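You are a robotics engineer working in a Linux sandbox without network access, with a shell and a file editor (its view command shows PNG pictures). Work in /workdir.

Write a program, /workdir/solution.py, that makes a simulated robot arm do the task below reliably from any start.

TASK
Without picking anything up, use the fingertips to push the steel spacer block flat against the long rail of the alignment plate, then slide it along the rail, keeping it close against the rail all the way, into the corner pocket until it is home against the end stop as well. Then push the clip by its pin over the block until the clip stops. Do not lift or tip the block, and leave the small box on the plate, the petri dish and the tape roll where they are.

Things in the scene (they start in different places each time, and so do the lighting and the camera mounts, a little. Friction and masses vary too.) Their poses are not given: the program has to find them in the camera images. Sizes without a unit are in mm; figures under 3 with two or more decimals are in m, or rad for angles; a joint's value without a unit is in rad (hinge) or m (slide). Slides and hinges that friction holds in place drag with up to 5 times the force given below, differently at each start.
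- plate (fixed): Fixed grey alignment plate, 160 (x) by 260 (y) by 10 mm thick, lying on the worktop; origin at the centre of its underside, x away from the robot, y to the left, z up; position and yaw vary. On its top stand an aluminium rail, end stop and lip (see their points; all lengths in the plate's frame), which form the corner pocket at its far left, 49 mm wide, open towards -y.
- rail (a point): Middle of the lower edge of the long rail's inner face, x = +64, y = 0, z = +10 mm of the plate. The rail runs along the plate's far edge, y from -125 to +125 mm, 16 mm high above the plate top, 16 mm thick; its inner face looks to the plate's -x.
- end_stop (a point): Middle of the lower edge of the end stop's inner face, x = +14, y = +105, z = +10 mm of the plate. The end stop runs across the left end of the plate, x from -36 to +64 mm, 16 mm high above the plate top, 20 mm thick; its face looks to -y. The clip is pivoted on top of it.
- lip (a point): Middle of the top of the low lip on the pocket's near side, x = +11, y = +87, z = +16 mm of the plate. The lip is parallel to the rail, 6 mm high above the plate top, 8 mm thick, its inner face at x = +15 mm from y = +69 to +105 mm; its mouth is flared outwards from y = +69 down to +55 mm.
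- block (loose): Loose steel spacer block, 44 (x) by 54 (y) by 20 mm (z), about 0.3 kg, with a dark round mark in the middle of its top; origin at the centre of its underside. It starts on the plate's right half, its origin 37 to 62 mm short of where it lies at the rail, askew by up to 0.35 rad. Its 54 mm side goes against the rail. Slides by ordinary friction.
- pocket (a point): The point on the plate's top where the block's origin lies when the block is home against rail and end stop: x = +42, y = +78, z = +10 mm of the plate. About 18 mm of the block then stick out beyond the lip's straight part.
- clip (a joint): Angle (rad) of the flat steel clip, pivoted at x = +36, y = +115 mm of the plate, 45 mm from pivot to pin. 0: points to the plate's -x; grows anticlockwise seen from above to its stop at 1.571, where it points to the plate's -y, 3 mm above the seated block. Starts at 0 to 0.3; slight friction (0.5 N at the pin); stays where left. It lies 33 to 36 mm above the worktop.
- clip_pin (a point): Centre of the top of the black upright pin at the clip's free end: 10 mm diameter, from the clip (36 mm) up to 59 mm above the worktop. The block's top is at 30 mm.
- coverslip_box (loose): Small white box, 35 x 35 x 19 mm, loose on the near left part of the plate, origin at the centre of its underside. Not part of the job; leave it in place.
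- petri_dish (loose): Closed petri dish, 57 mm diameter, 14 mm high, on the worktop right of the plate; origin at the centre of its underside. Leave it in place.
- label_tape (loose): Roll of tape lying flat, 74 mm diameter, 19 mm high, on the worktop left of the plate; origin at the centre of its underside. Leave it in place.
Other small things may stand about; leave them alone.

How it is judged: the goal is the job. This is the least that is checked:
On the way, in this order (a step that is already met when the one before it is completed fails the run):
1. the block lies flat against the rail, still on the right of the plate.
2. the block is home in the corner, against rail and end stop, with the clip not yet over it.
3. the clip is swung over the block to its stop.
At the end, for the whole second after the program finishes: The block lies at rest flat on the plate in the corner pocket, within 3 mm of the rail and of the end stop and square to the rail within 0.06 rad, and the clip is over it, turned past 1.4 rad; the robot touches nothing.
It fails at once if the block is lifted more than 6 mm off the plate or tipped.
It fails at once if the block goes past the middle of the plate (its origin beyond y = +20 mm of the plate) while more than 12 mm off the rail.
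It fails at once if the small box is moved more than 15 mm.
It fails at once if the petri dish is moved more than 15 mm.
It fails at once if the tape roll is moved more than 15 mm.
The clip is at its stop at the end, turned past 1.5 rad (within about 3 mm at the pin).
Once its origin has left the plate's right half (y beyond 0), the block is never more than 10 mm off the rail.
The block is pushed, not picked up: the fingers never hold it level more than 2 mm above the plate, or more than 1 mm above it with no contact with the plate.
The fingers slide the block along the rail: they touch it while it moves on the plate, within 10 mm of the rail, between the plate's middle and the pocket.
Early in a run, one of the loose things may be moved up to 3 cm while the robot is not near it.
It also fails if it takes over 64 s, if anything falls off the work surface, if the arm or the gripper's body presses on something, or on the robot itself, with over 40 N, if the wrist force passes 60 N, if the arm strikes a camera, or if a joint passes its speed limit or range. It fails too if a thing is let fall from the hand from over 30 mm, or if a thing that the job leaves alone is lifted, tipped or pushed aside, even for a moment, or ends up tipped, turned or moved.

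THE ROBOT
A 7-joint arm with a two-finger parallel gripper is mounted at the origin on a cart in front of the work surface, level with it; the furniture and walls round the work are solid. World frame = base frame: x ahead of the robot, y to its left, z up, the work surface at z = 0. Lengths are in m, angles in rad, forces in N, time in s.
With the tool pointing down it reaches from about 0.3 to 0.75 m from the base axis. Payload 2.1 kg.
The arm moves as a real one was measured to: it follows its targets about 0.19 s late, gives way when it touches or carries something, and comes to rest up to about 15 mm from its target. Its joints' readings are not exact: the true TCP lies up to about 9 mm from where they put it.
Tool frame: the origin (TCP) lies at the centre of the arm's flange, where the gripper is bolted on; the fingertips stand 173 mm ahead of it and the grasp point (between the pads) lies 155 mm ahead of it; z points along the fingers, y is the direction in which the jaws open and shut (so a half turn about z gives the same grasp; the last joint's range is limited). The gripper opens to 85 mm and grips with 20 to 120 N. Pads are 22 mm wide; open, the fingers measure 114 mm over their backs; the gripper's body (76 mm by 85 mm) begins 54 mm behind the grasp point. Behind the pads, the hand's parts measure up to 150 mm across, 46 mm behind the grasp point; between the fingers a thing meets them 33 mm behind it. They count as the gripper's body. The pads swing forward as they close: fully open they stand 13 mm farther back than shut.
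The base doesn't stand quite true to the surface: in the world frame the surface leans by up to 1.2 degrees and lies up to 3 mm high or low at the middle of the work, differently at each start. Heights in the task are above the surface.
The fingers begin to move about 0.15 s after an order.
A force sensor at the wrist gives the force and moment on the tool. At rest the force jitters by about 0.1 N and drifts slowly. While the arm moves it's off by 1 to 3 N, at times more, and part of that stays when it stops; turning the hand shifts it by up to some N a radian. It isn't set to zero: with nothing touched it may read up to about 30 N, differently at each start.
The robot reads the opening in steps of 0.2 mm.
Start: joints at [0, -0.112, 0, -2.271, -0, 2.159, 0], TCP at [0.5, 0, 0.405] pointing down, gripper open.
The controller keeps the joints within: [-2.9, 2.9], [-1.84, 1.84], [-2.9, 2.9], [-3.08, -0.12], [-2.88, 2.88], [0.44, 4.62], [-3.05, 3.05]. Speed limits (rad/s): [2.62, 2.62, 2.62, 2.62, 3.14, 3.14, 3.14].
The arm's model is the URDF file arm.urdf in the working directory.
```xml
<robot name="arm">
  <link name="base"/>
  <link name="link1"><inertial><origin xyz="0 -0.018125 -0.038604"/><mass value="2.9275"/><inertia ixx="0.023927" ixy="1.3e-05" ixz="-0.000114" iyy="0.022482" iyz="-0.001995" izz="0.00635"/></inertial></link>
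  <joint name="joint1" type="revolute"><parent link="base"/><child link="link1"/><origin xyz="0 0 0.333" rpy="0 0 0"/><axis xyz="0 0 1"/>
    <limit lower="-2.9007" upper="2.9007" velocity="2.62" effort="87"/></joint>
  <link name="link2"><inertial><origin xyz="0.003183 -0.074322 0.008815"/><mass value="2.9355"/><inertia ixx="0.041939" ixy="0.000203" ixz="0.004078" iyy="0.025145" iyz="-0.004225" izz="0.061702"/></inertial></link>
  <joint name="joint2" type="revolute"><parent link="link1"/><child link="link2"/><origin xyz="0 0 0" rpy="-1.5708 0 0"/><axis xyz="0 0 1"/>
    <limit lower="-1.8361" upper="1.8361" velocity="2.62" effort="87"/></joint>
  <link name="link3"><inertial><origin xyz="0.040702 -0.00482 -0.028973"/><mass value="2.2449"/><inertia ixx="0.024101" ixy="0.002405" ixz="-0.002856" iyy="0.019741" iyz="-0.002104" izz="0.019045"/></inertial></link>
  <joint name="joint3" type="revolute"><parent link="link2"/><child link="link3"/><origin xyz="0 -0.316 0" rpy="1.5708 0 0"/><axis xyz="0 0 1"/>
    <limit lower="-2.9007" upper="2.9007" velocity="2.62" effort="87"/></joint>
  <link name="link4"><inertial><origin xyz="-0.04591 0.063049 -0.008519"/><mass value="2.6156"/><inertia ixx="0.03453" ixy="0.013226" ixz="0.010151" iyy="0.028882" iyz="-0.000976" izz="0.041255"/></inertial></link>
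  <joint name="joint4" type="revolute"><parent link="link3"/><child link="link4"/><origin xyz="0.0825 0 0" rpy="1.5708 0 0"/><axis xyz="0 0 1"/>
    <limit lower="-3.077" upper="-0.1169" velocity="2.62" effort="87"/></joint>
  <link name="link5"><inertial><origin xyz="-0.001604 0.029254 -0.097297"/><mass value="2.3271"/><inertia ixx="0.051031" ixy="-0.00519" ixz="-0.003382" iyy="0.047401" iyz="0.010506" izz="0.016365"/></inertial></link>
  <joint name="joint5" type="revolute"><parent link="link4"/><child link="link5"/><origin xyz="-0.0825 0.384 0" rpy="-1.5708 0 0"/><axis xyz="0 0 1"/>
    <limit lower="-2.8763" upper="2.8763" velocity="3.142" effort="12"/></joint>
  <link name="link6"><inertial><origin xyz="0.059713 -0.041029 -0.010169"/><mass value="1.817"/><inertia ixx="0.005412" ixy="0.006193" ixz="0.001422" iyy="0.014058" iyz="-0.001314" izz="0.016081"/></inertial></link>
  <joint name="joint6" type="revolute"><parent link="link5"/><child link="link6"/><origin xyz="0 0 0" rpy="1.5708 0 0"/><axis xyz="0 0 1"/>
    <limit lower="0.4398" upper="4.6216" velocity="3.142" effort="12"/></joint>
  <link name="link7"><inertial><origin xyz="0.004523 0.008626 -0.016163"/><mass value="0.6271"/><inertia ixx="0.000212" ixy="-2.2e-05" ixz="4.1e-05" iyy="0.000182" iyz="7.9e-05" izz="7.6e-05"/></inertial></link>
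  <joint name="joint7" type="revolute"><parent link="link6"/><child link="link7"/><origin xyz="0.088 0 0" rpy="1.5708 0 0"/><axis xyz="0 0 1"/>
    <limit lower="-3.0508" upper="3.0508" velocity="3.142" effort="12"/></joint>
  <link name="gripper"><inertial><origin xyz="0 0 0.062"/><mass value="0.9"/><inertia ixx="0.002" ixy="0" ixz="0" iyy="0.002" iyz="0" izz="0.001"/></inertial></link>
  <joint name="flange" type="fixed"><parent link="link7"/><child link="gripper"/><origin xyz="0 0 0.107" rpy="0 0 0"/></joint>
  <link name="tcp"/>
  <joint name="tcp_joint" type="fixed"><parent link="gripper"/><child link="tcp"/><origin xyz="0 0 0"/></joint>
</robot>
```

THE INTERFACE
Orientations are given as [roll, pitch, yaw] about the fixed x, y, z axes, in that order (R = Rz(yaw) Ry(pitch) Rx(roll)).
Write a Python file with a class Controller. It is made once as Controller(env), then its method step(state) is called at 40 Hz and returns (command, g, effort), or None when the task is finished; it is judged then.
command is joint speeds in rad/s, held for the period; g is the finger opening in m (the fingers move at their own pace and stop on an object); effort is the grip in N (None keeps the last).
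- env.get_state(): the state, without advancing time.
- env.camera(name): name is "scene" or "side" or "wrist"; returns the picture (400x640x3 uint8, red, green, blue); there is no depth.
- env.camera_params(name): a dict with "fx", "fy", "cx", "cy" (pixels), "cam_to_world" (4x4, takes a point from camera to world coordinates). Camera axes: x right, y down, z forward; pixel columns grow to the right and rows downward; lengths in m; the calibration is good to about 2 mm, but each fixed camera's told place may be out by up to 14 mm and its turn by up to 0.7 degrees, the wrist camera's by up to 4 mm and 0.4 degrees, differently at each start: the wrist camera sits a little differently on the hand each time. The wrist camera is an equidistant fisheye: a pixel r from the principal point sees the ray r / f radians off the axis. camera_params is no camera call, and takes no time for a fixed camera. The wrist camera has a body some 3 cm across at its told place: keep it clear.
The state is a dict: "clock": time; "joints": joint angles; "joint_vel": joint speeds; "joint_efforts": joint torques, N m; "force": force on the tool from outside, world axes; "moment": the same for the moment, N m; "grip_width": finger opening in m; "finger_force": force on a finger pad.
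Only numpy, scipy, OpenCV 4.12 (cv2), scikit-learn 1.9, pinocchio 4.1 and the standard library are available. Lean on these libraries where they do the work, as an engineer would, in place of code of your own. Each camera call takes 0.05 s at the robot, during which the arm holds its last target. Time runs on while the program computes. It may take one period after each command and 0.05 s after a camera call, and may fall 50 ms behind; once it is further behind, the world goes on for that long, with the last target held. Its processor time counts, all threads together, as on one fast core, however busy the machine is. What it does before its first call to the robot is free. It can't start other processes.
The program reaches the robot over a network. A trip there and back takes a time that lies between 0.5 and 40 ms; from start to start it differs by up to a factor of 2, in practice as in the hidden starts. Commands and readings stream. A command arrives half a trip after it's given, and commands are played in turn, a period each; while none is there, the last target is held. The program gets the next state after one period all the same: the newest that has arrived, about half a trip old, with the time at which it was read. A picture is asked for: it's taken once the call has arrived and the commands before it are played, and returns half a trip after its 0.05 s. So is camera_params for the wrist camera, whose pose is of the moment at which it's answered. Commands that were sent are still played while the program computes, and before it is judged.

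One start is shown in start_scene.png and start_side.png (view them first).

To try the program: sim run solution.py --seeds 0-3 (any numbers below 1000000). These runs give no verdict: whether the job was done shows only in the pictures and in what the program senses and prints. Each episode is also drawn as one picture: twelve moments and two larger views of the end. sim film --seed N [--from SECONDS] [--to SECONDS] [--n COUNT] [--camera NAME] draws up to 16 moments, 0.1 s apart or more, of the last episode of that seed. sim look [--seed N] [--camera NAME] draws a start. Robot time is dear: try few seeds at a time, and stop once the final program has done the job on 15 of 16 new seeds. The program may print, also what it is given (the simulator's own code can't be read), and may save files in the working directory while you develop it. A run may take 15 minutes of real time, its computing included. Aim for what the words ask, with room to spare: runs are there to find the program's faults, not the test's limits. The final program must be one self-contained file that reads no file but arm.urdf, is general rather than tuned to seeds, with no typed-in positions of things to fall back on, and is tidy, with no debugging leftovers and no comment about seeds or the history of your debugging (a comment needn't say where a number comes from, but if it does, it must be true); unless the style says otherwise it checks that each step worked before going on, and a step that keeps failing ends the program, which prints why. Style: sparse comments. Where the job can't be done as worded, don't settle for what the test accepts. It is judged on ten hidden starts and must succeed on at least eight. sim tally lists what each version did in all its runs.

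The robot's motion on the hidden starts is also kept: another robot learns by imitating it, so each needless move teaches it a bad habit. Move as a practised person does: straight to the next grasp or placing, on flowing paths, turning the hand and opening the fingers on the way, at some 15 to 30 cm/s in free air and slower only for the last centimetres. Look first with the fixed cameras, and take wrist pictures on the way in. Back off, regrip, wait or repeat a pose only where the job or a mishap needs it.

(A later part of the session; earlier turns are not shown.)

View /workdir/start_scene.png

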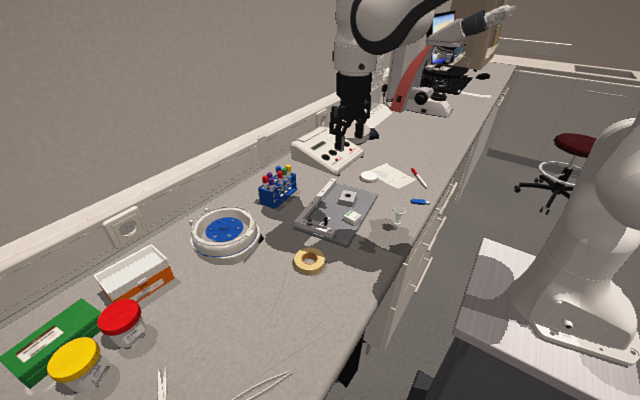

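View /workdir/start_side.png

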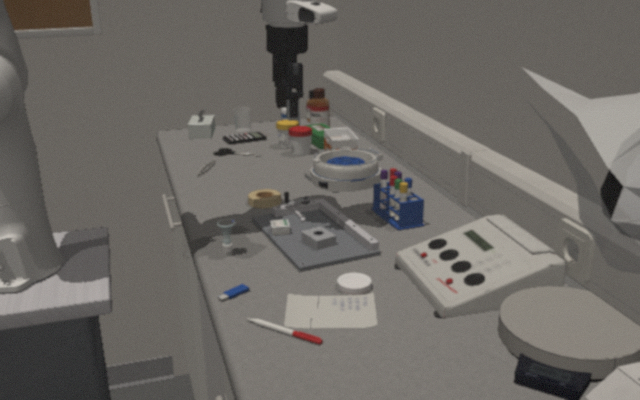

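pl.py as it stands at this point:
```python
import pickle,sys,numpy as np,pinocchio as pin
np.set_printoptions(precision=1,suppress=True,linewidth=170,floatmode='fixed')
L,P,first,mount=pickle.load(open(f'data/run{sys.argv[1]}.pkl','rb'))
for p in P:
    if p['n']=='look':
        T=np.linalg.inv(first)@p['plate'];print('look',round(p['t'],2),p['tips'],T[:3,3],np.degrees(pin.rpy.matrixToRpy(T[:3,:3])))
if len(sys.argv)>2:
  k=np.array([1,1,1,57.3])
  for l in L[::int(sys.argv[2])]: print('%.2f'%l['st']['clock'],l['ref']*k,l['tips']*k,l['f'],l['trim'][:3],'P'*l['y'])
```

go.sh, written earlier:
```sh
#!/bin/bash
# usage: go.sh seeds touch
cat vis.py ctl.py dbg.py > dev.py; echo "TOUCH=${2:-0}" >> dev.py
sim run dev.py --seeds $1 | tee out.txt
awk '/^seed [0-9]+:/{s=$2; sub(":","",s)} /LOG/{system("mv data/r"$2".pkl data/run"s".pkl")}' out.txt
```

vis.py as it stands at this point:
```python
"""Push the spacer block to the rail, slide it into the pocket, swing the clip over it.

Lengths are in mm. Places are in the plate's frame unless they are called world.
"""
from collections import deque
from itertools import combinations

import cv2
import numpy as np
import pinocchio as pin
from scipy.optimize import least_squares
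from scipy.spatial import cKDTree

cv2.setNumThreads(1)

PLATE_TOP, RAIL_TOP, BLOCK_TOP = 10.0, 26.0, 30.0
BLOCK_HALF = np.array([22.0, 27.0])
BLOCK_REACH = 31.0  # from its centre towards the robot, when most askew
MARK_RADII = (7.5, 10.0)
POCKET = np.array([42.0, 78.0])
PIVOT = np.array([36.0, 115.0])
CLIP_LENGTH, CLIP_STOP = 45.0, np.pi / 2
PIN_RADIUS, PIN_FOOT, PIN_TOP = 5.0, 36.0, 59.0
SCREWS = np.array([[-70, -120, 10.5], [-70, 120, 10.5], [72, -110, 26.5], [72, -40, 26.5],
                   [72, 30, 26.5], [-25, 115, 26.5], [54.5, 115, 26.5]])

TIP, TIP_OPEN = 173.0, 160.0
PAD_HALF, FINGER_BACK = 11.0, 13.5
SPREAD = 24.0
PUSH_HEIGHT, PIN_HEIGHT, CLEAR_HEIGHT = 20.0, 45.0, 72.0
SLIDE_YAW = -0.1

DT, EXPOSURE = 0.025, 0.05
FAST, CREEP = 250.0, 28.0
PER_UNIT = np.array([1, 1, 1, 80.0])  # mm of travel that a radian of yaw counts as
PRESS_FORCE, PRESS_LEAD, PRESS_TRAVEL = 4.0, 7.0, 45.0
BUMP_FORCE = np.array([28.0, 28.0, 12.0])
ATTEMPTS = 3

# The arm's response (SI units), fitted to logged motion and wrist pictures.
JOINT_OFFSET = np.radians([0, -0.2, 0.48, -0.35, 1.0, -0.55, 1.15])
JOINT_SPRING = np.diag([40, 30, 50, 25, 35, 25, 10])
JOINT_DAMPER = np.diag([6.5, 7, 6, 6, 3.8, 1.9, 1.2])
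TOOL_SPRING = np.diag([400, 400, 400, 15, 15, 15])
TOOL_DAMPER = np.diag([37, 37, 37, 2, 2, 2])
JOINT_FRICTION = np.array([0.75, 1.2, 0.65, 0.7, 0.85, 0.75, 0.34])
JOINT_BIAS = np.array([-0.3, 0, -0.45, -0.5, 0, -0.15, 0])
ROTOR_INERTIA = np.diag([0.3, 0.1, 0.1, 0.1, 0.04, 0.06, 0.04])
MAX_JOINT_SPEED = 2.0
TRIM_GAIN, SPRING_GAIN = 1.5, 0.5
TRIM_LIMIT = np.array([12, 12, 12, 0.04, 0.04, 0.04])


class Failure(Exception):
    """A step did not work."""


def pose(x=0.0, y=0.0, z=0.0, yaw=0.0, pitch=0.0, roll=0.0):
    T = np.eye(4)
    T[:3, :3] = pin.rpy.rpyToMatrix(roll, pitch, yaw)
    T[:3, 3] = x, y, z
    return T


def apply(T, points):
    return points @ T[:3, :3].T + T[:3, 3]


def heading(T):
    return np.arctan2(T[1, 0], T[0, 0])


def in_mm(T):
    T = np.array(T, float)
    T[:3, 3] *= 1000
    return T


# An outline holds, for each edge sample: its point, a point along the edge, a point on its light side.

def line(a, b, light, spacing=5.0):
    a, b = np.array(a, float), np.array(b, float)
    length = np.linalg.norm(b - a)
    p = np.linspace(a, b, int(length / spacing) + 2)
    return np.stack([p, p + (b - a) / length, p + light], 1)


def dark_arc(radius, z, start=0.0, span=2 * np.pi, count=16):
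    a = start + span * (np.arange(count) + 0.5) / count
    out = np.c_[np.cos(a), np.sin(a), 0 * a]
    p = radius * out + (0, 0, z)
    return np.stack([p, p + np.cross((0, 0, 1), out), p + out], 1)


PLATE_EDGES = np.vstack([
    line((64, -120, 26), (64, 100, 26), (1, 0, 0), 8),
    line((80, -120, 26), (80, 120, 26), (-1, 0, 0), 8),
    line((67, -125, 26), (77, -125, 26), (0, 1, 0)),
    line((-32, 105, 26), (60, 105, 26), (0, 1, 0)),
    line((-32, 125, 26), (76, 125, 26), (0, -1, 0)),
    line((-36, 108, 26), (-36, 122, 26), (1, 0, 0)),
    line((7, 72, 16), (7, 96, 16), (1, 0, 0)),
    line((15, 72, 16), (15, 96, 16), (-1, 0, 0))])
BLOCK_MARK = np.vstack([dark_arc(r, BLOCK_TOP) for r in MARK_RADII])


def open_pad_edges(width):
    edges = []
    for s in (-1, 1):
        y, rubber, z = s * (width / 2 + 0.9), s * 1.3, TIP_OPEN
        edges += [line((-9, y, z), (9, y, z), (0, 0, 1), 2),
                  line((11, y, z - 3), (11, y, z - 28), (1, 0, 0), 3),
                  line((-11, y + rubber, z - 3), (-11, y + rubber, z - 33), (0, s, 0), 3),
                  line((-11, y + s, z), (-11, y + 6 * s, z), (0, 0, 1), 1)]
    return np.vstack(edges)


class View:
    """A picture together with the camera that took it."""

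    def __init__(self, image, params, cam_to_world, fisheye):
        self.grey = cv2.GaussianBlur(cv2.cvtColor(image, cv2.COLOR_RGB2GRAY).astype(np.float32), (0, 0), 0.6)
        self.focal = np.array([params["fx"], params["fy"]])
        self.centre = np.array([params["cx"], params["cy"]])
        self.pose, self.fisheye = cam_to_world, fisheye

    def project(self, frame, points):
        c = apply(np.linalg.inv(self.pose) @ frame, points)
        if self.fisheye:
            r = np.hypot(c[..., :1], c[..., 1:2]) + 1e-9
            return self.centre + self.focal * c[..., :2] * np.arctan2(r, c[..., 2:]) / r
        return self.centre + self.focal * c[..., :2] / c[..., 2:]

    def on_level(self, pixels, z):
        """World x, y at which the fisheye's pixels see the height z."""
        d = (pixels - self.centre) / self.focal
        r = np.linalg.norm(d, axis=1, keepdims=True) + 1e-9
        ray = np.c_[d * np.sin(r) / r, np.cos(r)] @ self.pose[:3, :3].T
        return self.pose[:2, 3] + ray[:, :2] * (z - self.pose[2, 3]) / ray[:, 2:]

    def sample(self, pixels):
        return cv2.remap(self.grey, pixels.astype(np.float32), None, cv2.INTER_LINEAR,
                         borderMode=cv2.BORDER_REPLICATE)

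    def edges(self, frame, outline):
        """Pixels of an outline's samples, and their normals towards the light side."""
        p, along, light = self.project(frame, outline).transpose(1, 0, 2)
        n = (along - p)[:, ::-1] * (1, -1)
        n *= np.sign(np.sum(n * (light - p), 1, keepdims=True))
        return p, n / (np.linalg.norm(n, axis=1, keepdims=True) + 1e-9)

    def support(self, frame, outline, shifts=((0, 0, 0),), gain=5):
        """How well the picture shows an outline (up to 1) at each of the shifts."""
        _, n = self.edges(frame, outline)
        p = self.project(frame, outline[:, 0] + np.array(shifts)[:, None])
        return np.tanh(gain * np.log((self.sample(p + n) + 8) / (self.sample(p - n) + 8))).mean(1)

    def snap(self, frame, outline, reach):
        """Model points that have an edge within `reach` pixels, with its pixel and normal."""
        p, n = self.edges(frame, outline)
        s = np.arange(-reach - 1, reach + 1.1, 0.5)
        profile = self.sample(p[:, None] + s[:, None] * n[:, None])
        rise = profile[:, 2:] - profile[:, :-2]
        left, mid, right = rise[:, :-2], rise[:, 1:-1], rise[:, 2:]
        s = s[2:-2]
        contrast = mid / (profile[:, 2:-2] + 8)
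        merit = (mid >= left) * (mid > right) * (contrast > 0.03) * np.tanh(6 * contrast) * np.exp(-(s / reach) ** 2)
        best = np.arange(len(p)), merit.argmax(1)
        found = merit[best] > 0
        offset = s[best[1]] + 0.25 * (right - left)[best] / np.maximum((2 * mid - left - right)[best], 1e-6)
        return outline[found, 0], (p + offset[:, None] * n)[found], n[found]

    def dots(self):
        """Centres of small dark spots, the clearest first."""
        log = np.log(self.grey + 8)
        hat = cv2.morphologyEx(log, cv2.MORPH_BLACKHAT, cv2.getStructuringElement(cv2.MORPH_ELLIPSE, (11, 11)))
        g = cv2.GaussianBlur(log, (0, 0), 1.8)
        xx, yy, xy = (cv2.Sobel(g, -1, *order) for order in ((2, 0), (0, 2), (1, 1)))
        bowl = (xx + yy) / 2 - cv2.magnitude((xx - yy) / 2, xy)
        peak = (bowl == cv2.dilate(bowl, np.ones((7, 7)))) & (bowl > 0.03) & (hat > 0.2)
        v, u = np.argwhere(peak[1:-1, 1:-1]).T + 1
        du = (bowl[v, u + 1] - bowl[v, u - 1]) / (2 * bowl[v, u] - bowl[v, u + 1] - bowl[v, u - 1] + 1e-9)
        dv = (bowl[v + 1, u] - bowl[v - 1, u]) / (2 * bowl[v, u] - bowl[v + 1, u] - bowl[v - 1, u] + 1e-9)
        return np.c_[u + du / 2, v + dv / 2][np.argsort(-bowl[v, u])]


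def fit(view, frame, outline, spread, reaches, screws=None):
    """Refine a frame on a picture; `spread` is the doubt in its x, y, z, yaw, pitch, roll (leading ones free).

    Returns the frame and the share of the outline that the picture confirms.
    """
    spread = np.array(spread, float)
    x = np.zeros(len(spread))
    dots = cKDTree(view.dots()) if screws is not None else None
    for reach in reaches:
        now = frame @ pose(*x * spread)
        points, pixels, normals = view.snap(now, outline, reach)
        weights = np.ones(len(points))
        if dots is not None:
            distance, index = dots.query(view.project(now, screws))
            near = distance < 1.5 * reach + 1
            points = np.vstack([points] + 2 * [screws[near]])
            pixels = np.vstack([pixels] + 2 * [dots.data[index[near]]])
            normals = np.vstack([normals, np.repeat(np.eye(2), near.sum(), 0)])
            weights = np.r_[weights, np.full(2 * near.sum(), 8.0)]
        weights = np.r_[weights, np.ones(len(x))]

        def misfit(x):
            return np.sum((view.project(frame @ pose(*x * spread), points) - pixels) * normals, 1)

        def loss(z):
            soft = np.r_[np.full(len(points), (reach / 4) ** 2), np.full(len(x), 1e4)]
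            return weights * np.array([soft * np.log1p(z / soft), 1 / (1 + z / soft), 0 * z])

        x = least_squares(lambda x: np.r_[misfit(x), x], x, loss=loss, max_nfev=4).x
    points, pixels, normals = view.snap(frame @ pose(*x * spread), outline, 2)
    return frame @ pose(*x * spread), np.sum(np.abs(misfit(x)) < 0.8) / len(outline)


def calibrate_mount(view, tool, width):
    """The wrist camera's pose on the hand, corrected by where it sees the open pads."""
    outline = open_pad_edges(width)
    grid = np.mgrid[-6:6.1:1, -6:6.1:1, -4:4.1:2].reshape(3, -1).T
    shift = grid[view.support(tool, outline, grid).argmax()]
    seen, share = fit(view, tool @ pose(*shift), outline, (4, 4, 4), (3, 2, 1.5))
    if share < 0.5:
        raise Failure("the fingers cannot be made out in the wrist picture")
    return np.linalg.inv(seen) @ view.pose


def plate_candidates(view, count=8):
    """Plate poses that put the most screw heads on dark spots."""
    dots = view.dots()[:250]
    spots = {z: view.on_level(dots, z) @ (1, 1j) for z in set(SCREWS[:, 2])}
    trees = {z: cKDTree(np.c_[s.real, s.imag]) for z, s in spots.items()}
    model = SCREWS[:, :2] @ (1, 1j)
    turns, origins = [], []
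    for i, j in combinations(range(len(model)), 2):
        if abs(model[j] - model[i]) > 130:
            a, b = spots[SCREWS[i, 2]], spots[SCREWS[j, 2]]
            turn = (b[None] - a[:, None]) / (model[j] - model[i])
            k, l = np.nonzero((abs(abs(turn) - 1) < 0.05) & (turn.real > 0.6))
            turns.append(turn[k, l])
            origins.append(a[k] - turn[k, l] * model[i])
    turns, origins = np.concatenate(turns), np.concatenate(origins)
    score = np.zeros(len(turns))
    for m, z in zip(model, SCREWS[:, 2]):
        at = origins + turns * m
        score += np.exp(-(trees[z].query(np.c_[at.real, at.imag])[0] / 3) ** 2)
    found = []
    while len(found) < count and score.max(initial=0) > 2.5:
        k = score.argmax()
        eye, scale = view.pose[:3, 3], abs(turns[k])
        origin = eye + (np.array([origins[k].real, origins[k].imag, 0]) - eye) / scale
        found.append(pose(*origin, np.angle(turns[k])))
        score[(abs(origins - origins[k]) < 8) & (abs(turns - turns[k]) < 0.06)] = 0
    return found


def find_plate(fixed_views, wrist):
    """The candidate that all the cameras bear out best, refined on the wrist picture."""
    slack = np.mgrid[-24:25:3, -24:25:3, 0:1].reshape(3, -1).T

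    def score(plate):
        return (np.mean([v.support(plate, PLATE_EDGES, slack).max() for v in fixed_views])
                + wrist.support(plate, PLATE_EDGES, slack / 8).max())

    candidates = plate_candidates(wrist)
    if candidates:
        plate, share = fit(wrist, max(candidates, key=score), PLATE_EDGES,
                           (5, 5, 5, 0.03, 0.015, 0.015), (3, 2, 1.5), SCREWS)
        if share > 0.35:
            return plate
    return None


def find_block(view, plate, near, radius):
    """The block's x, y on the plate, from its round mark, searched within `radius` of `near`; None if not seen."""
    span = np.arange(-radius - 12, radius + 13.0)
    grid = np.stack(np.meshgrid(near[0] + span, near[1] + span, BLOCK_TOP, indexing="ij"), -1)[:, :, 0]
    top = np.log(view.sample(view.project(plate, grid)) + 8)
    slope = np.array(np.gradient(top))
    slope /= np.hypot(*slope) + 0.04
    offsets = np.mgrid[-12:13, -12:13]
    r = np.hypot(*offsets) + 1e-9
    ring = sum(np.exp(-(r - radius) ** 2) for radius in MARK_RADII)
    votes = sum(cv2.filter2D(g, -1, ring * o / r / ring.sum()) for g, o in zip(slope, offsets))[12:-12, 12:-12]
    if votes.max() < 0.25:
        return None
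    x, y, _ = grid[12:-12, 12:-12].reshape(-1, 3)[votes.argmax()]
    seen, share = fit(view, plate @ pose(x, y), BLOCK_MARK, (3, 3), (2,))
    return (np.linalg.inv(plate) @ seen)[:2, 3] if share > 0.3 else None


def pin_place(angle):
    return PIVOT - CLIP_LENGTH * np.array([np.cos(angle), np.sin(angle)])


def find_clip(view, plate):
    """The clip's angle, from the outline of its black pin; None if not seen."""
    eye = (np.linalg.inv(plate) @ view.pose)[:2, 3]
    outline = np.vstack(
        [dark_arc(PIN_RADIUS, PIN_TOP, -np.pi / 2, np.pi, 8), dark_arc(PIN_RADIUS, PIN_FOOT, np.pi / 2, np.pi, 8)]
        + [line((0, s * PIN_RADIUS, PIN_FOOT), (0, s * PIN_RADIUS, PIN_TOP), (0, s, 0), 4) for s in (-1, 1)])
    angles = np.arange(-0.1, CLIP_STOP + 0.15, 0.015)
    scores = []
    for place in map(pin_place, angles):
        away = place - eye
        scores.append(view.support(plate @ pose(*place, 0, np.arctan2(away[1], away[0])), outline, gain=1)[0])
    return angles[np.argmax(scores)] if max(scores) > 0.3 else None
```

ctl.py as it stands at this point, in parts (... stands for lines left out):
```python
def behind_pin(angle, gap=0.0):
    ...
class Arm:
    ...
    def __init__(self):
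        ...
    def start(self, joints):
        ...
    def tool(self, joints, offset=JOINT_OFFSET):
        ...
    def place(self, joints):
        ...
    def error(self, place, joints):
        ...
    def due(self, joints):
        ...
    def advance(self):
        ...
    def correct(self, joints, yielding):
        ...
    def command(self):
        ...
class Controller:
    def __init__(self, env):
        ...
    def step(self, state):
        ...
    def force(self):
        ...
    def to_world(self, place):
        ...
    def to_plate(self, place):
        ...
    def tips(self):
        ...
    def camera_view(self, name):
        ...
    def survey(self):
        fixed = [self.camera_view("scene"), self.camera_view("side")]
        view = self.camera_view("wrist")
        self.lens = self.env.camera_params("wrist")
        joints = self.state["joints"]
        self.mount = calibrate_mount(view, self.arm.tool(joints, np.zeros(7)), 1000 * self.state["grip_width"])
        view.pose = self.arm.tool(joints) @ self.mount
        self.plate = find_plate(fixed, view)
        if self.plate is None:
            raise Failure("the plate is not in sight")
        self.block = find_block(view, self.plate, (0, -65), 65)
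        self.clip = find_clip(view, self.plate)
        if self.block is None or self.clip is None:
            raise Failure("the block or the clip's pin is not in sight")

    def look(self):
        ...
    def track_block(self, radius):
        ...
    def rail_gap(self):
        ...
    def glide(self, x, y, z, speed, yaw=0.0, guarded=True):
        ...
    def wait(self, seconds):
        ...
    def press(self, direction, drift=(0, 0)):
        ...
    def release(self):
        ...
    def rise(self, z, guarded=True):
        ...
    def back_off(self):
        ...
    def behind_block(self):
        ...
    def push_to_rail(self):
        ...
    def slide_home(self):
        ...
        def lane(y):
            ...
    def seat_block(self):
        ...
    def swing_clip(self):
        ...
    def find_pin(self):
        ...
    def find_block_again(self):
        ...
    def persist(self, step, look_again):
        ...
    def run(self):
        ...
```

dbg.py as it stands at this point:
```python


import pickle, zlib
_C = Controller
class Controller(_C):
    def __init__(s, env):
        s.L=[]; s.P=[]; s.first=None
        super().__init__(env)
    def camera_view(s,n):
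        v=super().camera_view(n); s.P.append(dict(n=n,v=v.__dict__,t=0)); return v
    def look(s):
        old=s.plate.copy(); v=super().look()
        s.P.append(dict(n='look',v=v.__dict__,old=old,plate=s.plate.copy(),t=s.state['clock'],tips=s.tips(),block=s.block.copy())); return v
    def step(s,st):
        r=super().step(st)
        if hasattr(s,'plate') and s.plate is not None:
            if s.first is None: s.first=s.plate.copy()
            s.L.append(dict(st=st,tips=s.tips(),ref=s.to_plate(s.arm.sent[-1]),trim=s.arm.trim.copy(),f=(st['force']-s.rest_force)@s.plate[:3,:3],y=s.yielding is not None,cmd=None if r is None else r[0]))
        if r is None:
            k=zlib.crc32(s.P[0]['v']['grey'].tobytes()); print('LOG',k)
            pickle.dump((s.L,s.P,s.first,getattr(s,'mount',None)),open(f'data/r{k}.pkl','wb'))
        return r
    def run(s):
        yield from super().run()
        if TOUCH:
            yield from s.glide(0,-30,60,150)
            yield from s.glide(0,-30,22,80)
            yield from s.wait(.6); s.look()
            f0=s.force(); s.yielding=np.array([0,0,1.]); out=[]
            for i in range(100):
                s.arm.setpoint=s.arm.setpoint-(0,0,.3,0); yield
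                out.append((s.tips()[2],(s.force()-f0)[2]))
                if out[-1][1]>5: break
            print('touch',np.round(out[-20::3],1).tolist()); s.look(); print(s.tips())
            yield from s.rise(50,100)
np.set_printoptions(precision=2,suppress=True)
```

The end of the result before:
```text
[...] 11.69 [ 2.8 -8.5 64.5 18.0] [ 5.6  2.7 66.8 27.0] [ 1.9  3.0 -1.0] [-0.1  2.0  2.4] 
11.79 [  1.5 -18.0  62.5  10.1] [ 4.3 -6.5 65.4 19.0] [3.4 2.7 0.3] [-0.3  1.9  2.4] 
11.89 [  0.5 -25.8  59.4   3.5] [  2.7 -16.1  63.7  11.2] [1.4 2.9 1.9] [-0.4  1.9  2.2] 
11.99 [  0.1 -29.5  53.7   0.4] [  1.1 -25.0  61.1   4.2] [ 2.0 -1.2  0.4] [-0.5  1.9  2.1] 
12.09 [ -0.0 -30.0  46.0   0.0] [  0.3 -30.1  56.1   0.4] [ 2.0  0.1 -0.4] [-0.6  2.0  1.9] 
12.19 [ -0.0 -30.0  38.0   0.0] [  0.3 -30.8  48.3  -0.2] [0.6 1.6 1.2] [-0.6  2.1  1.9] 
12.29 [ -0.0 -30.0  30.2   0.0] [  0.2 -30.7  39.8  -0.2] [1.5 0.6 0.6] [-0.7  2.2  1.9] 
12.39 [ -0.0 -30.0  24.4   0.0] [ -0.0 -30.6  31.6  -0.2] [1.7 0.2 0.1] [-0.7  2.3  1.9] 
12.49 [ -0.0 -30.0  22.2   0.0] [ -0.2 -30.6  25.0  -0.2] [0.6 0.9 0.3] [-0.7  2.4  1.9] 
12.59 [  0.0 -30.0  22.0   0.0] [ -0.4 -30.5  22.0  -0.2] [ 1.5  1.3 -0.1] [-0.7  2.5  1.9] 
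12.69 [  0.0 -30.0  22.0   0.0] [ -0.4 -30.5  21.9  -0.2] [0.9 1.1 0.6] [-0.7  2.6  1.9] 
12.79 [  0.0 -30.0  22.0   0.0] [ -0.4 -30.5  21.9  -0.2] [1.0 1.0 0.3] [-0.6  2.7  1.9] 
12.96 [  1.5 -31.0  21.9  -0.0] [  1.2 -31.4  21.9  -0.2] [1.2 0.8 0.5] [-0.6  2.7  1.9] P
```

```bash
cd /workdir; python3 pl.py 1 3 | tail -42 | head -32; cat > t3.py <<'E'
import pickle,sys,numpy as np
from vis import *
import vis
np.set_printoptions(precision=2,suppress=True,linewidth=170)
rows=[]
for s in sys.argv[1:]:
    L,P,first,mount=pickle.load(open(f'data/run{s}.pkl','rb'));print(mount[:3,3]-(-85.6,17.3,31.2));o=[]
    for p,w,z in((P[2],85.4,160),(P[-2],-1.8,173),(P[-1],-1.8,173)):
        v=View.__new__(View);v.__dict__=dict(p['v']);v.pose=mount;vis.TIP_OPEN=z
        im=cv2.cvtColor(cv2.resize((255*(v.grey/255)**.5).astype('u1'),None,fx=4,fy=4,interpolation=cv2.INTER_CUBIC),cv2.COLOR_GRAY2BGR)
        for u in v.project(np.eye(4),open_pad_edges(w)[:,0]): cv2.circle(im,tuple(((u+.5)*4).astype(int).tolist()),1,(0,0,255),-1)
        o.append(im[220*4:340*4,(220 if w>0 else 300)*4:(490 if w>0 else 400)*4])
    rows.append(np.hstack(o))
cv2.imwrite('m.png',np.vstack(rows))
E
python3 t3.py 0 1
```

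View /workdir/m.png

```text
12.02 [  0.0 -29.8  51.9   0.2] [  0.8 -26.8  60.1   2.9] [ 2.9 -1.0  0.3] [-0.5  1.9  2.1] 
12.09 [ -0.0 -30.0  46.0   0.0] [  0.3 -30.1  56.1   0.4] [ 2.0  0.1 -0.4] [-0.6  2.0  1.9] 
12.17 [ -0.0 -30.0  40.0   0.0] [  0.2 -30.9  50.4  -0.2] [1.2 1.1 0.0] [-0.6  2.1  1.9] 
12.24 [ -0.0 -30.0  34.0   0.0] [  0.3 -30.7  44.0  -0.2] [1.1 1.1 1.0] [-0.7  2.2  1.9] 
12.32 [  0.0 -30.0  28.4   0.0] [  0.1 -30.6  37.7  -0.2] [ 1.2  0.3 -0.2] [-0.7  2.3  1.9] 
12.39 [ -0.0 -30.0  24.4   0.0] [ -0.0 -30.6  31.6  -0.2] [1.7 0.2 0.1] [-0.7  2.3  1.9] 
12.47 [ -0.0 -30.0  22.4   0.0] [ -0.2 -30.6  26.3  -0.2] [0.9 1.1 0.3] [-0.7  2.4  1.9] 
12.54 [ -0.0 -30.0  22.0   0.0] [ -0.3 -30.5  23.0  -0.2] [ 0.8  0.9 -0.0] [-0.7  2.5  1.9] 
12.62 [  0.0 -30.0  22.0   0.0] [ -0.4 -30.5  21.9  -0.2] [1.2 0.8 0.1] [-0.7  2.5  1.9] 
12.69 [  0.0 -30.0  22.0   0.0] [ -0.4 -30.5  21.9  -0.2] [0.9 1.1 0.6] [-0.7  2.6  1.9] 
12.77 [  0.0 -30.0  22.0   0.0] [ -0.4 -30.5  21.9  -0.2] [0.8 0.7 0.5] [-0.6  2.7  1.9] 
12.84 [  1.5 -31.0  22.0  -0.0] [  1.2 -31.5  21.9  -0.2] [1.3 1.0 0.3] [-0.6  2.7  1.9] P
12.98 [  1.5 -31.0  21.6  -0.0] [  1.2 -31.4  21.9  -0.2] [1.3 0.7 0.3] [-0.6  2.7  1.9] P
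13.06 [  1.6 -31.0  21.0  -0.0] [  1.2 -31.3  21.9  -0.2] [1.0 0.7 0.5] [-0.6  2.7  1.9] P
13.13 [  1.6 -31.0  20.2  -0.0] [  1.2 -31.3  21.9  -0.2] [1.1 0.7 0.7] [-0.6  2.7  1.9] P
13.21 [  1.6 -31.0  19.3  -0.0] [  1.1 -31.3  21.7  -0.2] [1.1 0.8 0.9] [-0.6  2.8  1.9] P
13.28 [  1.6 -31.0  18.4  -0.0] [  1.2 -31.3  21.1  -0.2] [1.5 1.1 0.4] [-0.5  2.8  1.9] P
13.36 [  1.6 -31.0  17.5  -0.0] [  1.3 -31.3  20.2  -0.2] [1.3 0.7 0.4] [-0.5  2.9  1.9] P
13.43 [  1.6 -31.0  16.6  -0.0] [  1.2 -31.3  19.2  -0.2] [1.0 0.9 0.3] [-0.5  2.9  1.9] P
13.51 [  1.7 -31.0  15.7  -0.0] [  1.1 -31.3  18.1  -0.2] [1.0 0.9 0.5] [-0.4  3.0  1.9] P
13.58 [  1.7 -31.0  14.8  -0.0] [  1.1 -31.3  17.1  -0.2] [0.6 0.7 0.3] [-0.4  3.0  1.9] P
13.66 [  1.7 -31.0  13.9  -0.0] [  1.0 -31.2  16.1  -0.2] [1.4 0.7 0.3] [-0.3  3.1  1.9] P
13.73 [  1.7 -30.9  13.0  -0.0] [  1.0 -31.2  15.2  -0.2] [1.2 0.9 0.3] [-0.3  3.1  1.9] P
13.81 [  1.7 -30.9  12.1  -0.0] [  0.9 -31.1  14.3  -0.2] [ 1.4  0.4 -0.1] [-0.2  3.1  1.9] P
13.88 [  1.7 -30.9  11.2  -0.0] [  0.9 -31.1  13.4  -0.2] [1.3 0.4 0.3] [-0.1  3.2  1.9] P
13.96 [  1.7 -30.9  10.3  -0.0] [  0.8 -31.0  12.5  -0.2] [1.0 1.1 0.3] [-0.0  3.2  1.9] P
14.03 [  1.8 -30.9   9.4  -0.0] [  0.8 -31.0  11.6  -0.2] [1.3 0.8 0.1] [0.1 3.2 1.9] P
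14.11 [  1.8 -30.9   8.5  -0.0] [  0.8 -30.9  10.8  -0.2] [1.2 0.6 0.5] [0.2 3.3 1.9] P
14.18 [  1.8 -30.9   7.6  -0.0] [  0.7 -30.9   9.9  -0.2] [1.8 0.4 0.9] [0.3 3.3 1.9] P
14.26 [  1.8 -30.9   6.7  -0.0] [  0.7 -30.9   9.0  -0.1] [0.9 0.4 0.7] [0.4 3.3 1.9] P
14.33 [  1.8 -30.9   5.8  -0.0] [  0.6 -30.8   8.1  -0.1] [0.9 0.5 0.4] [0.5 3.3 1.9] P
14.41 [  1.8 -30.9   4.9  -0.0] [  0.7 -30.8   7.4  -0.1] [-2.7  1.6  6.1] [0.7 3.3 1.9] P
[-2.5   1.8   1.99]
[-1.87 -2.44 -2.39]
```

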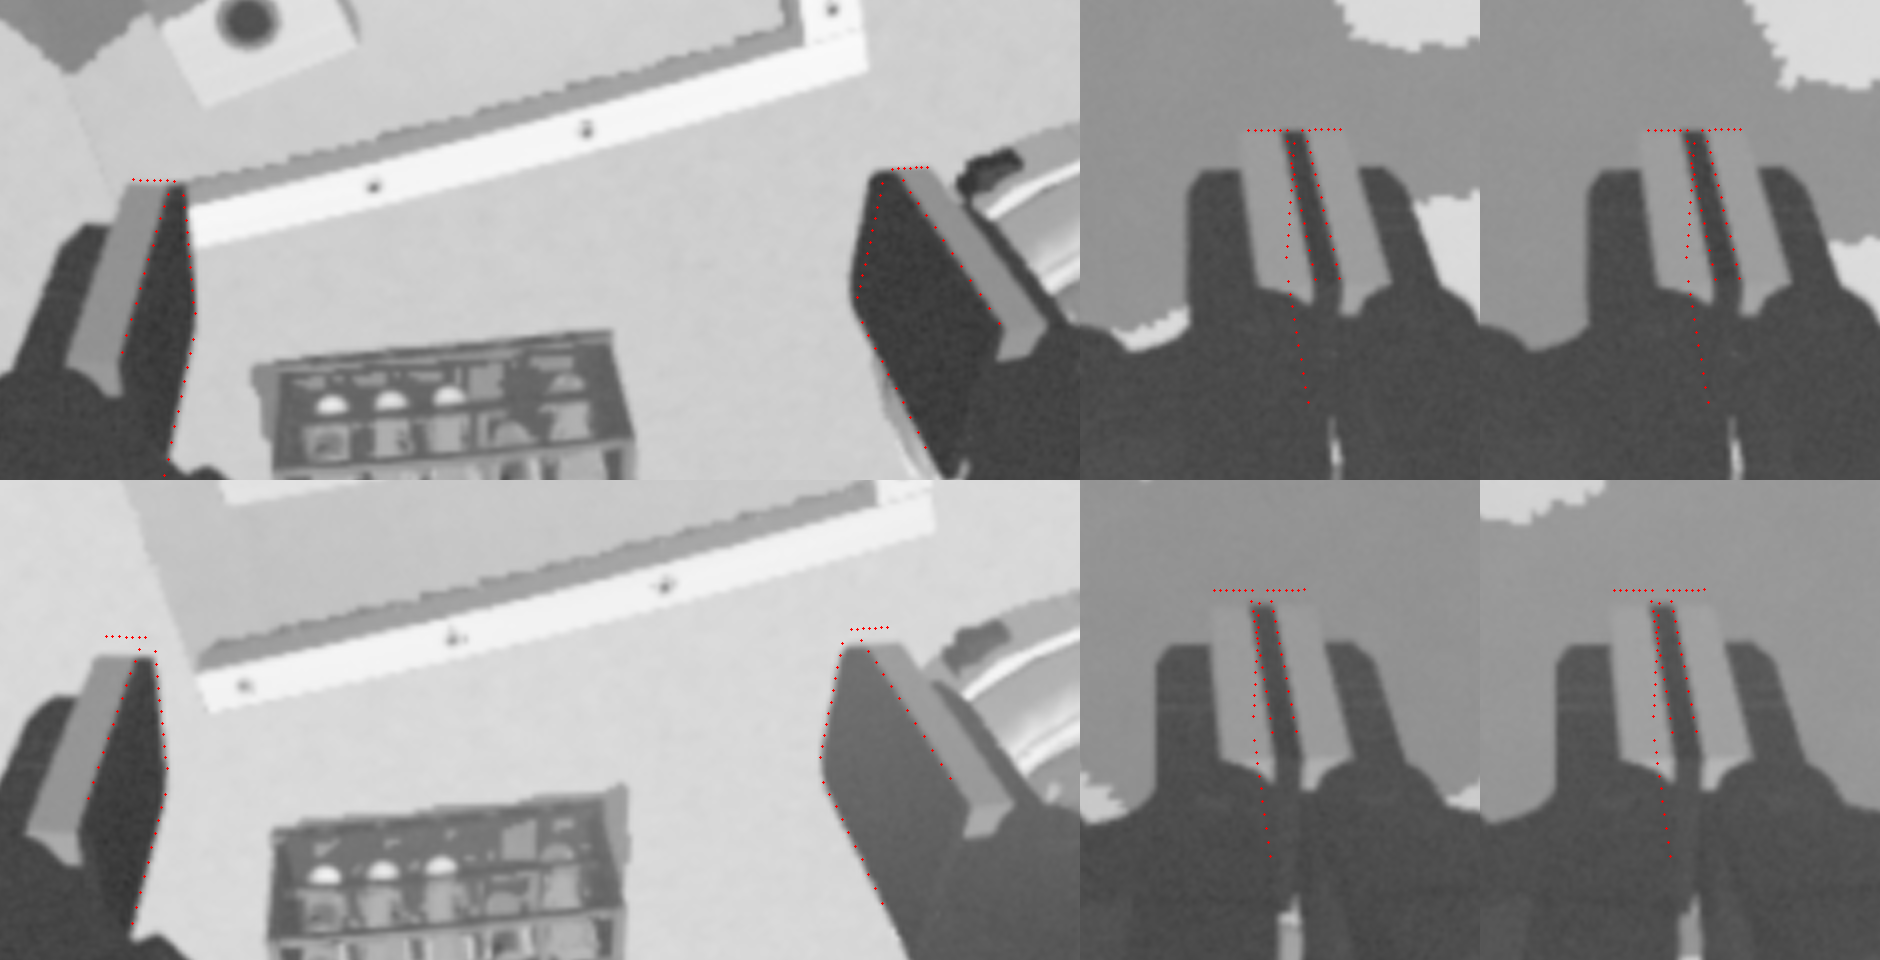

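```bash
cd /workdir; cat > t4.py <<'E'
import pickle,sys,numpy as np
from vis import *
np.set_printoptions(precision=2,suppress=True,linewidth=170)
m=pin.buildModelFromUrdf('arm.urdf');d=m.createData();f=m.getFrameId('tcp')
def fk(q): pin.framesForwardKinematics(m,d,q); return in_mm(d.oMf[f].homogeneous)
def model(g,rub,far,tilt,tipz):
    e=[]
    for s in(-1,1):
        y=s*g;z=160
        e+=[line((-9,y,z+tipz),(9,y,z+tipz),(0,0,1),2),line((far,y+s*tilt*.1,z-3),(far,y+s*tilt*.93,z-28),(1,0,0),3),
            line((-11,y+s*rub+s*tilt*.1,z-3),(-11,y+s*rub+s*tilt*1.1,z-33),(0,s,0),3.2),line((-11,y+s,z),(-11,y+6*s,z),(0,0,1),1.1)]
    return e
V=[];X=[]
for s in range(6):
    L,P=pickle.load(open(f'data/s{s}.pkl','rb'));p=P[0]
    V.append(View(p['im'],p['p'],np.linalg.inv(fk(p['st'][2]['joints']))@in_mm(p['p']['cam_to_world']),True))
th=np.array([42.7,1.3,11,0,0]);grid=np.mgrid[-7:7.1:.5,-6:6.1:.5,-6:6.1:1].reshape(3,-1).T
for it in range(3):
    O=np.vstack(model(*th));X=[np.r_[grid[v.support(np.eye(4),O,grid,2).argmax()],0,0,0] for v in V];X=np.array(X)
    for reach in(3,2):
        O=np.vstack(model(*th));obs=[]
        for v,x in zip(V,X):
            pts,px,n=v.snap(pose(*x[:3])@pose(0,0,160)@pose(0,0,0,*x[3:])@pose(0,0,-160),O,reach);obs.append((cKDTree(O[:,0]).query(pts)[1],px,n))
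        def res(u,sp=False):
            O=np.vstack(model(*u[:5]))[:,0];X=u[5:].reshape(6,6)
            r=[((v.project(pose(*x[:3])@pose(0,0,160)@pose(0,0,0,*x[3:])@pose(0,0,-160),O[i])-px)*n).sum(1) for v,x,(i,px,n) in zip(V,X,obs)]
            return r if sp else np.r_[np.concatenate(r),X[:,3:].ravel()*60,(u[0]-42.7)*20]
        u=least_squares(res,np.r_[th,X.ravel()],loss='cauchy',f_scale=.5).x;th=u[:5];X=u[5:].reshape(6,6)
    print(th);print(X*[1,1,1,57,57,57],[(np.abs(r)<.5).sum()/len(O) for r in res(u,True)])
o=[]
for v,x in zip(V,X):
    im=cv2.cvtColor(cv2.resize((255*(v.grey/255)**.5).astype('u1'),None,fx=4,fy=4,interpolation=cv2.INTER_CUBIC),cv2.COLOR_GRAY2BGR)
    for p in v.project(pose(*x[:3])@pose(0,0,160)@pose(0,0,0,*x[3:])@pose(0,0,-160),np.vstack(model(*th))[:,0]): cv2.circle(im,tuple(((p+.5)*4).astype(int).tolist()),1,(0,0,255),-1)
    o.append(np.hstack([im[240*4:340*4,225*4:295*4],im[240*4:340*4,410*4:490*4]]))
cv2.imwrite('m.png',np.vstack([np.hstack(o[:3]),np.hstack(o[3:])]))
E
python3 t4.py
```

View /workdir/m.png

```text
[42.7   1.62 10.73  0.02  3.35]
[[ 1.24 -1.21 -4.44 -0.01  0.08 -0.51]
 [ 0.71  2.74 -3.8  -0.02  0.04 -0.25]
 [ 2.2  -0.47 -2.91  0.31 -0.03  0.03]
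 [-1.12 -0.08 -4.82  0.06 -0.02 -0.37]
 [-1.3   0.01 -0.02 -0.25  0.36 -0.25]
 [-3.39 -0.88 -1.29  0.1  -0.14 -0.15]] [np.float64(0.9342105263157895), np.float64(0.9736842105263158), np.float64(0.8947368421052632), np.float64(0.9342105263157895), np.float64(0.9210526315789473), np.float64(0.8947368421052632)]
[42.7   1.61 10.76  0.02  3.38]
[[ 1.23 -1.21 -4.44 -0.03  0.11 -0.47]
 [ 0.71  2.74 -3.81 -0.04  0.04 -0.23]
 [ 2.19 -0.47 -2.93  0.31 -0.02  0.05]
 [-1.12 -0.07 -4.8   0.04  0.01 -0.37]
 [-1.34  0.01 -0.04 -0.22  0.25 -0.27]
 [-3.39 -0.88 -1.29  0.09 -0.15 -0.15]] [np.float64(0.9342105263157895), np.float64(0.9736842105263158), np.float64(0.8947368421052632), np.float64(0.9342105263157895), np.float64(0.9342105263157895), np.float64(0.9078947368421053)]
[42.7   1.62 10.74  0.01  3.36]
[[ 1.22 -1.21 -4.47  0.01  0.07 -0.53]
 [ 0.71  2.75 -3.81 -0.04  0.06 -0.24]
 [ 2.2  -0.47 -2.92  0.32  0.    0.03]
 [-1.12 -0.07 -4.81  0.05  0.03 -0.37]
 [-1.36  0.   -0.07 -0.19  0.2  -0.31]
 [-3.4  -0.88 -1.31  0.09 -0.13 -0.14]] [np.float64(0.9342105263157895), np.float64(0.9736842105263158), np.float64(0.8947368421052632), np.float64(0.9342105263157895), np.float64(0.9342105263157895), np.float64(0.9342105263157895)]
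```

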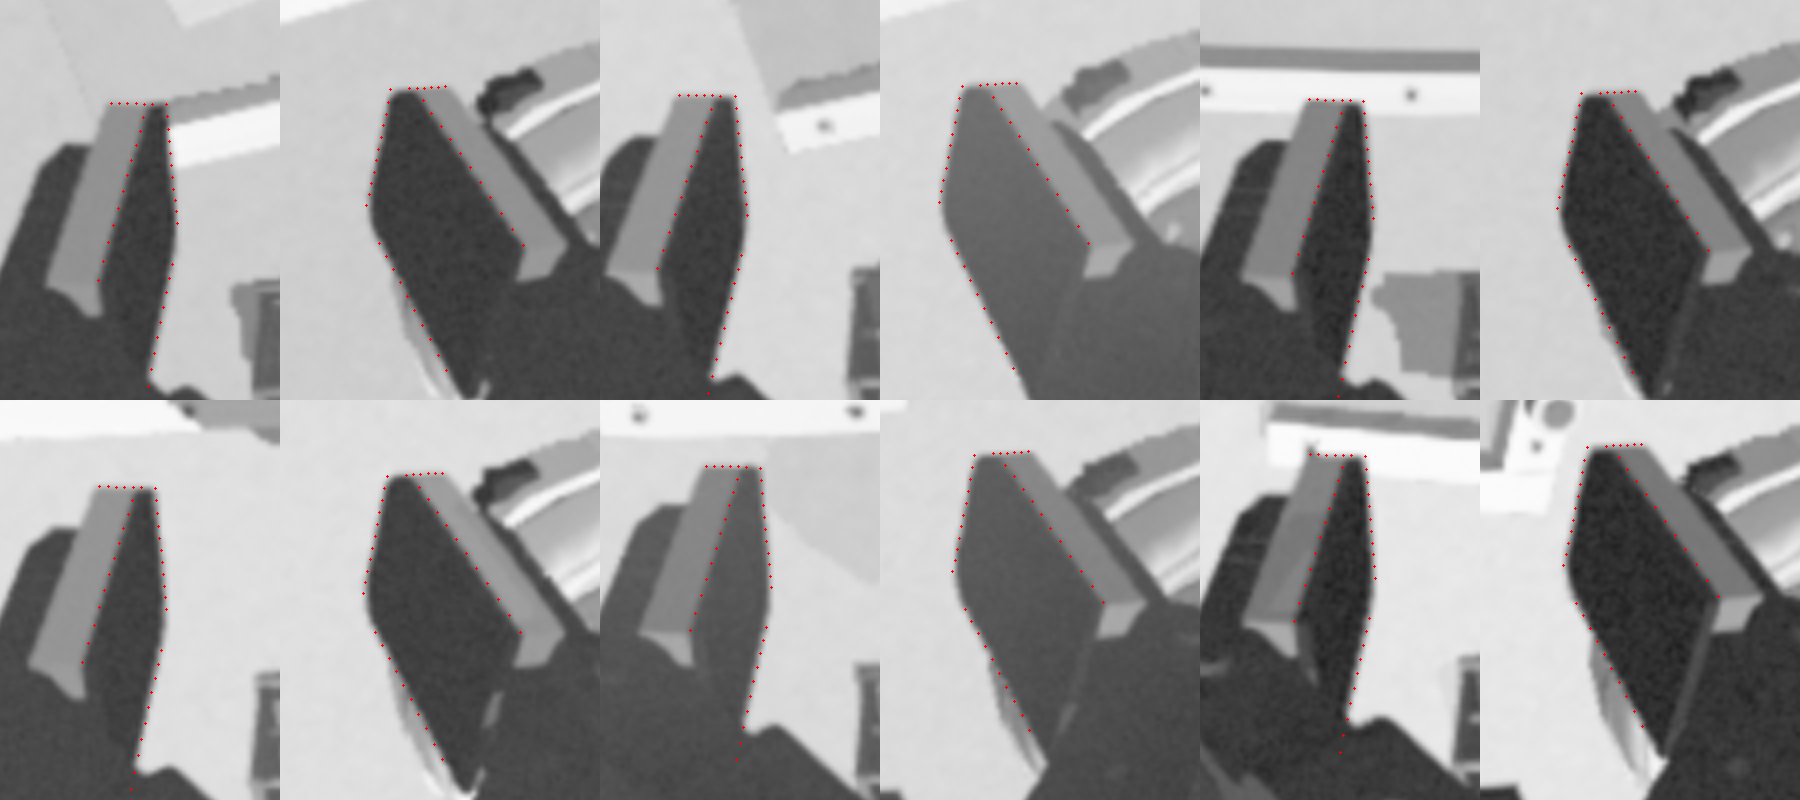

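```bash
cd /workdir; python3 - <<'E'
s=open('vis.py').read()
def rep(a,b):
    global s
    assert a in s,a
    s=s.replace(a,b)
a=s.index('def open_pad_edges');b=s.index('class View')
s=s[:a]+'''# The open pads in the tool frame, as the wrist camera shows them; fitted to pictures and touch tests.
PAD_EDGES = np.vstack([edge for s in (-1, 1) for edge in (
    line((-9, 42.7 * s, 159.5), (9, 42.7 * s, 159.5), (0, 0, 1), 2),
    line((10.7, 42.7 * s, 153), (10.7, 42.7 * s, 131), (1, 0, 0), 3),
    line((-11, 44.3 * s, 153), (-11, 44.3 * s, 123), (0, s, 0), 3),
    line((-11, 43.7 * s, 156.1), (-11, 48.7 * s, 156.1), (0, 0, 1), 1))])


'''.lstrip()+s[b:]
rep("MARK_RADII])\n\n\n# The","MARK_RADII])\n# The")
rep("TIP, TIP_OPEN = 173.0, 160.0","TIP = 173.0")
a=s.index('def calibrate_mount');b=s.index('def plate_candidates')
s=s[:a]+'''def calibrate_mount(view, tool):
    """The wrist camera's pose on the hand, corrected by where it sees the open pads."""
    grid = np.mgrid[-6:6.1:0.75, -6:6.1:0.75, -5:5.1:1.25].reshape(3, -1).T
    shift = grid[view.support(tool, PAD_EDGES, grid, gain=2).argmax()]
    seen, share = fit(view, tool @ pose(*shift), PAD_EDGES, (4, 4, 4, 0.004), (3, 2, 1.5))
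    return np.linalg.inv(seen if share > 0.6 else tool) @ view.pose


'''+s[b:]
rep("12.0])\nATT","12.0])\nATT")
open('vis.py','w').write(s)
s=open('ctl.py').read()
rep(', 1000 * self.state["grip_width"])',')')
open('ctl.py','w').write(s)
s=open('dbg.py').read()
rep("print('LOG',k)","print('LOG',k,s.mount[:3,3]-(-85.6,17.3,31.2))")
open('dbg.py','w').write(s)
E
python3 - <<'E'
import pickle
from vis import *
m=pin.buildModelFromUrdf('arm.urdf');d=m.createData();f=m.getFrameId('tcp')
def fk(q): pin.framesForwardKinematics(m,d,q); return in_mm(d.oMf[f].homogeneous)
for s in range(6):
    L,P=pickle.load(open(f'data/s{s}.pkl','rb'));p=P[0];T=fk(p['st'][2]['joints'])
    v=View(p['im'],p['p'],in_mm(p['p']['cam_to_world']),True);print((calibrate_mount(v,T)-np.linalg.inv(T)@v.pose)[:3,3].round(2))
E
./go.sh 10-13 1
```

```text
[-1.3   0.95  0.46]
[-0.74 -2.9  -0.13]
[-2.15  0.7  -1.  ]
[ 1.07 -0.09  0.87]
[ 1.35 -0.22 -3.86]
[ 3.35  0.9  -2.63]
seed 10: ran (16.77 s, 0.33 s of it while the program computed)
  peaks (forces smoothed over 0.04 s; joint_speed as a share of its limit): {'wrist_N': 7.51, 'joint_speed': 0.39}
  printed:
    [ -7.   -76.18] 0.06499999999999997
    rail [  9.39 -77.13  19.79   0.  ] 3.2167
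    True [ 41.79 -81.43]
    mid [ 36.24 -45.93  19.03  -0.1 ] [42.18 -3.59]
    stop [43.52 37.4  20.35 -0.1 ] 6.8167
    home True [43.71 43.76 50.76 -0.08] [42.32 78.03]
    clip [19.52 70.44 44.91  1.5 ] 10.2667
    angle 1.565 [14.72 72.94 85.06  1.5 ]
    Done: the block is home and the clip is at its stop.
    touch [[9.8, 2.6], [9.8, 2.8], [9.8, 3.1], [9.8, 3.4], [9.8, 3.8], [9.8, 4.4], [9.7, 4.9]]
    [  0.25 -30.75   9.87  -0.  ]
    LOG 3886154825 [-1.63 -2.7  -2.62]
seed 11: ran (16.07 s, 0.26 s of it while the program computed)
  peaks (forces smoothed over 0.04 s; joint_speed as a share of its limit): {'wrist_N': 7.36, 'joint_speed': 0.4}
  printed:
    [-16.34 -52.19] 0.29000000000000004
    rail [ 10.52 -53.1   19.83   0.  ] 3.3833
    True [ 42.18 -46.19]
    mid [ 37.08 -43.92  20.46  -0.1 ] [41.93 -2.85]
    stop [43.77 37.41 19.95 -0.1 ] 6.55
    home True [42.75 42.17 51.62 -0.08] [42.23 77.66]
    clip [19.15 70.25 44.86  1.49] 9.7583
    angle 1.565 [14.01 72.81 85.67  1.5 ]
    Done: the block is home and the clip is at its stop.
    touch [[10.9, 0.1], [10.2, 2.7], [10.2, 4.8], [10.2, 3.9], [10.2, 3.9], [10.2, 4.3], [10.2, 4.8]]
    [ -0.75 -30.02   9.96  -0.  ]
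    LOG 173222958 [-2.3   1.17 -1.69]
seed 12: ran (16.23 s, 0.21 s of it while the program computed)
  peaks (forces smoothed over 0.04 s; joint_speed as a share of its limit): {'wrist_N': 7.27, 'joint_speed': 0.43}
  printed:
    [-11.02 -72.71] 0.18499999999999997
    rail [  9.08 -72.95  19.3    0.  ] 3.2
    True [ 42.04 -65.63]
    mid [ 36.78 -45.71  19.67  -0.1 ] [42.22 -4.11]
    stop [43.62 37.59 20.1  -0.1 ] 6.55
    home True [43.94 43.16 51.11 -0.08] [42.16 78.08]
    clip [18.98 70.59 44.17  1.48] 9.7917
    angle 1.565 [13.54 71.89 86.49  1.5 ]
    Done: the block is home and the clip is at its stop.
    touch [[10.2, 1.0], [10.3, 3.8], [10.3, 3.6], [10.2, 3.8], [10.2, 4.0], [10.2, 4.5], [10.2, 5.0]]
    [ -0.74 -29.29  10.33  -0.01]
    LOG 1772328813 [ 2.2  -0.32  1.63]
seed 13: ran (16.59 s, 0.28 s of it while the program computed)
  peaks (forces smoothed over 0.04 s; joint_speed as a share of its limit): {'wrist_N': 8.07, 'joint_speed': 0.39}
  printed:
    [-17.86 -51.68] 0.06499999999999997
    rail [  9.86 -51.07  19.5   -0.  ] 3.375
    True [ 41.93 -42.42]
    mid [ 36.67 -45.49  20.27  -0.1 ] [41.95 -4.31]
    stop [43.44 38.07 20.24 -0.1 ] 6.5
    home True [44.26 42.82 51.45 -0.08] [42.23 78.16]
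    clip [19.47 69.53 44.66  1.49] 10.0417
    angle 1.565 [15.23 72.85 86.76  1.5 ]
    Done: the block is home and the clip is at its stop.
    touch [[10.1, 2.4], [10.1, 2.7], [10.1, 2.8], [10.1, 3.2], [10.1, 3.7], [10.0, 4.2], [10.0, 4.9]]
    [ -0.06 -30.06  10.42  -0.  ]
    LOG 1107843316 [0.92 2.1  1.08]
seed 10 drawn, picture: /workdir/pics/film_16_10.png
seed 11 drawn, picture: /workdir/pics/film_16_11.png
seed 12 drawn, picture: /workdir/pics/film_16_12.png
seed 13 drawn, picture: /workdir/pics/film_16_13.png
4 run
```

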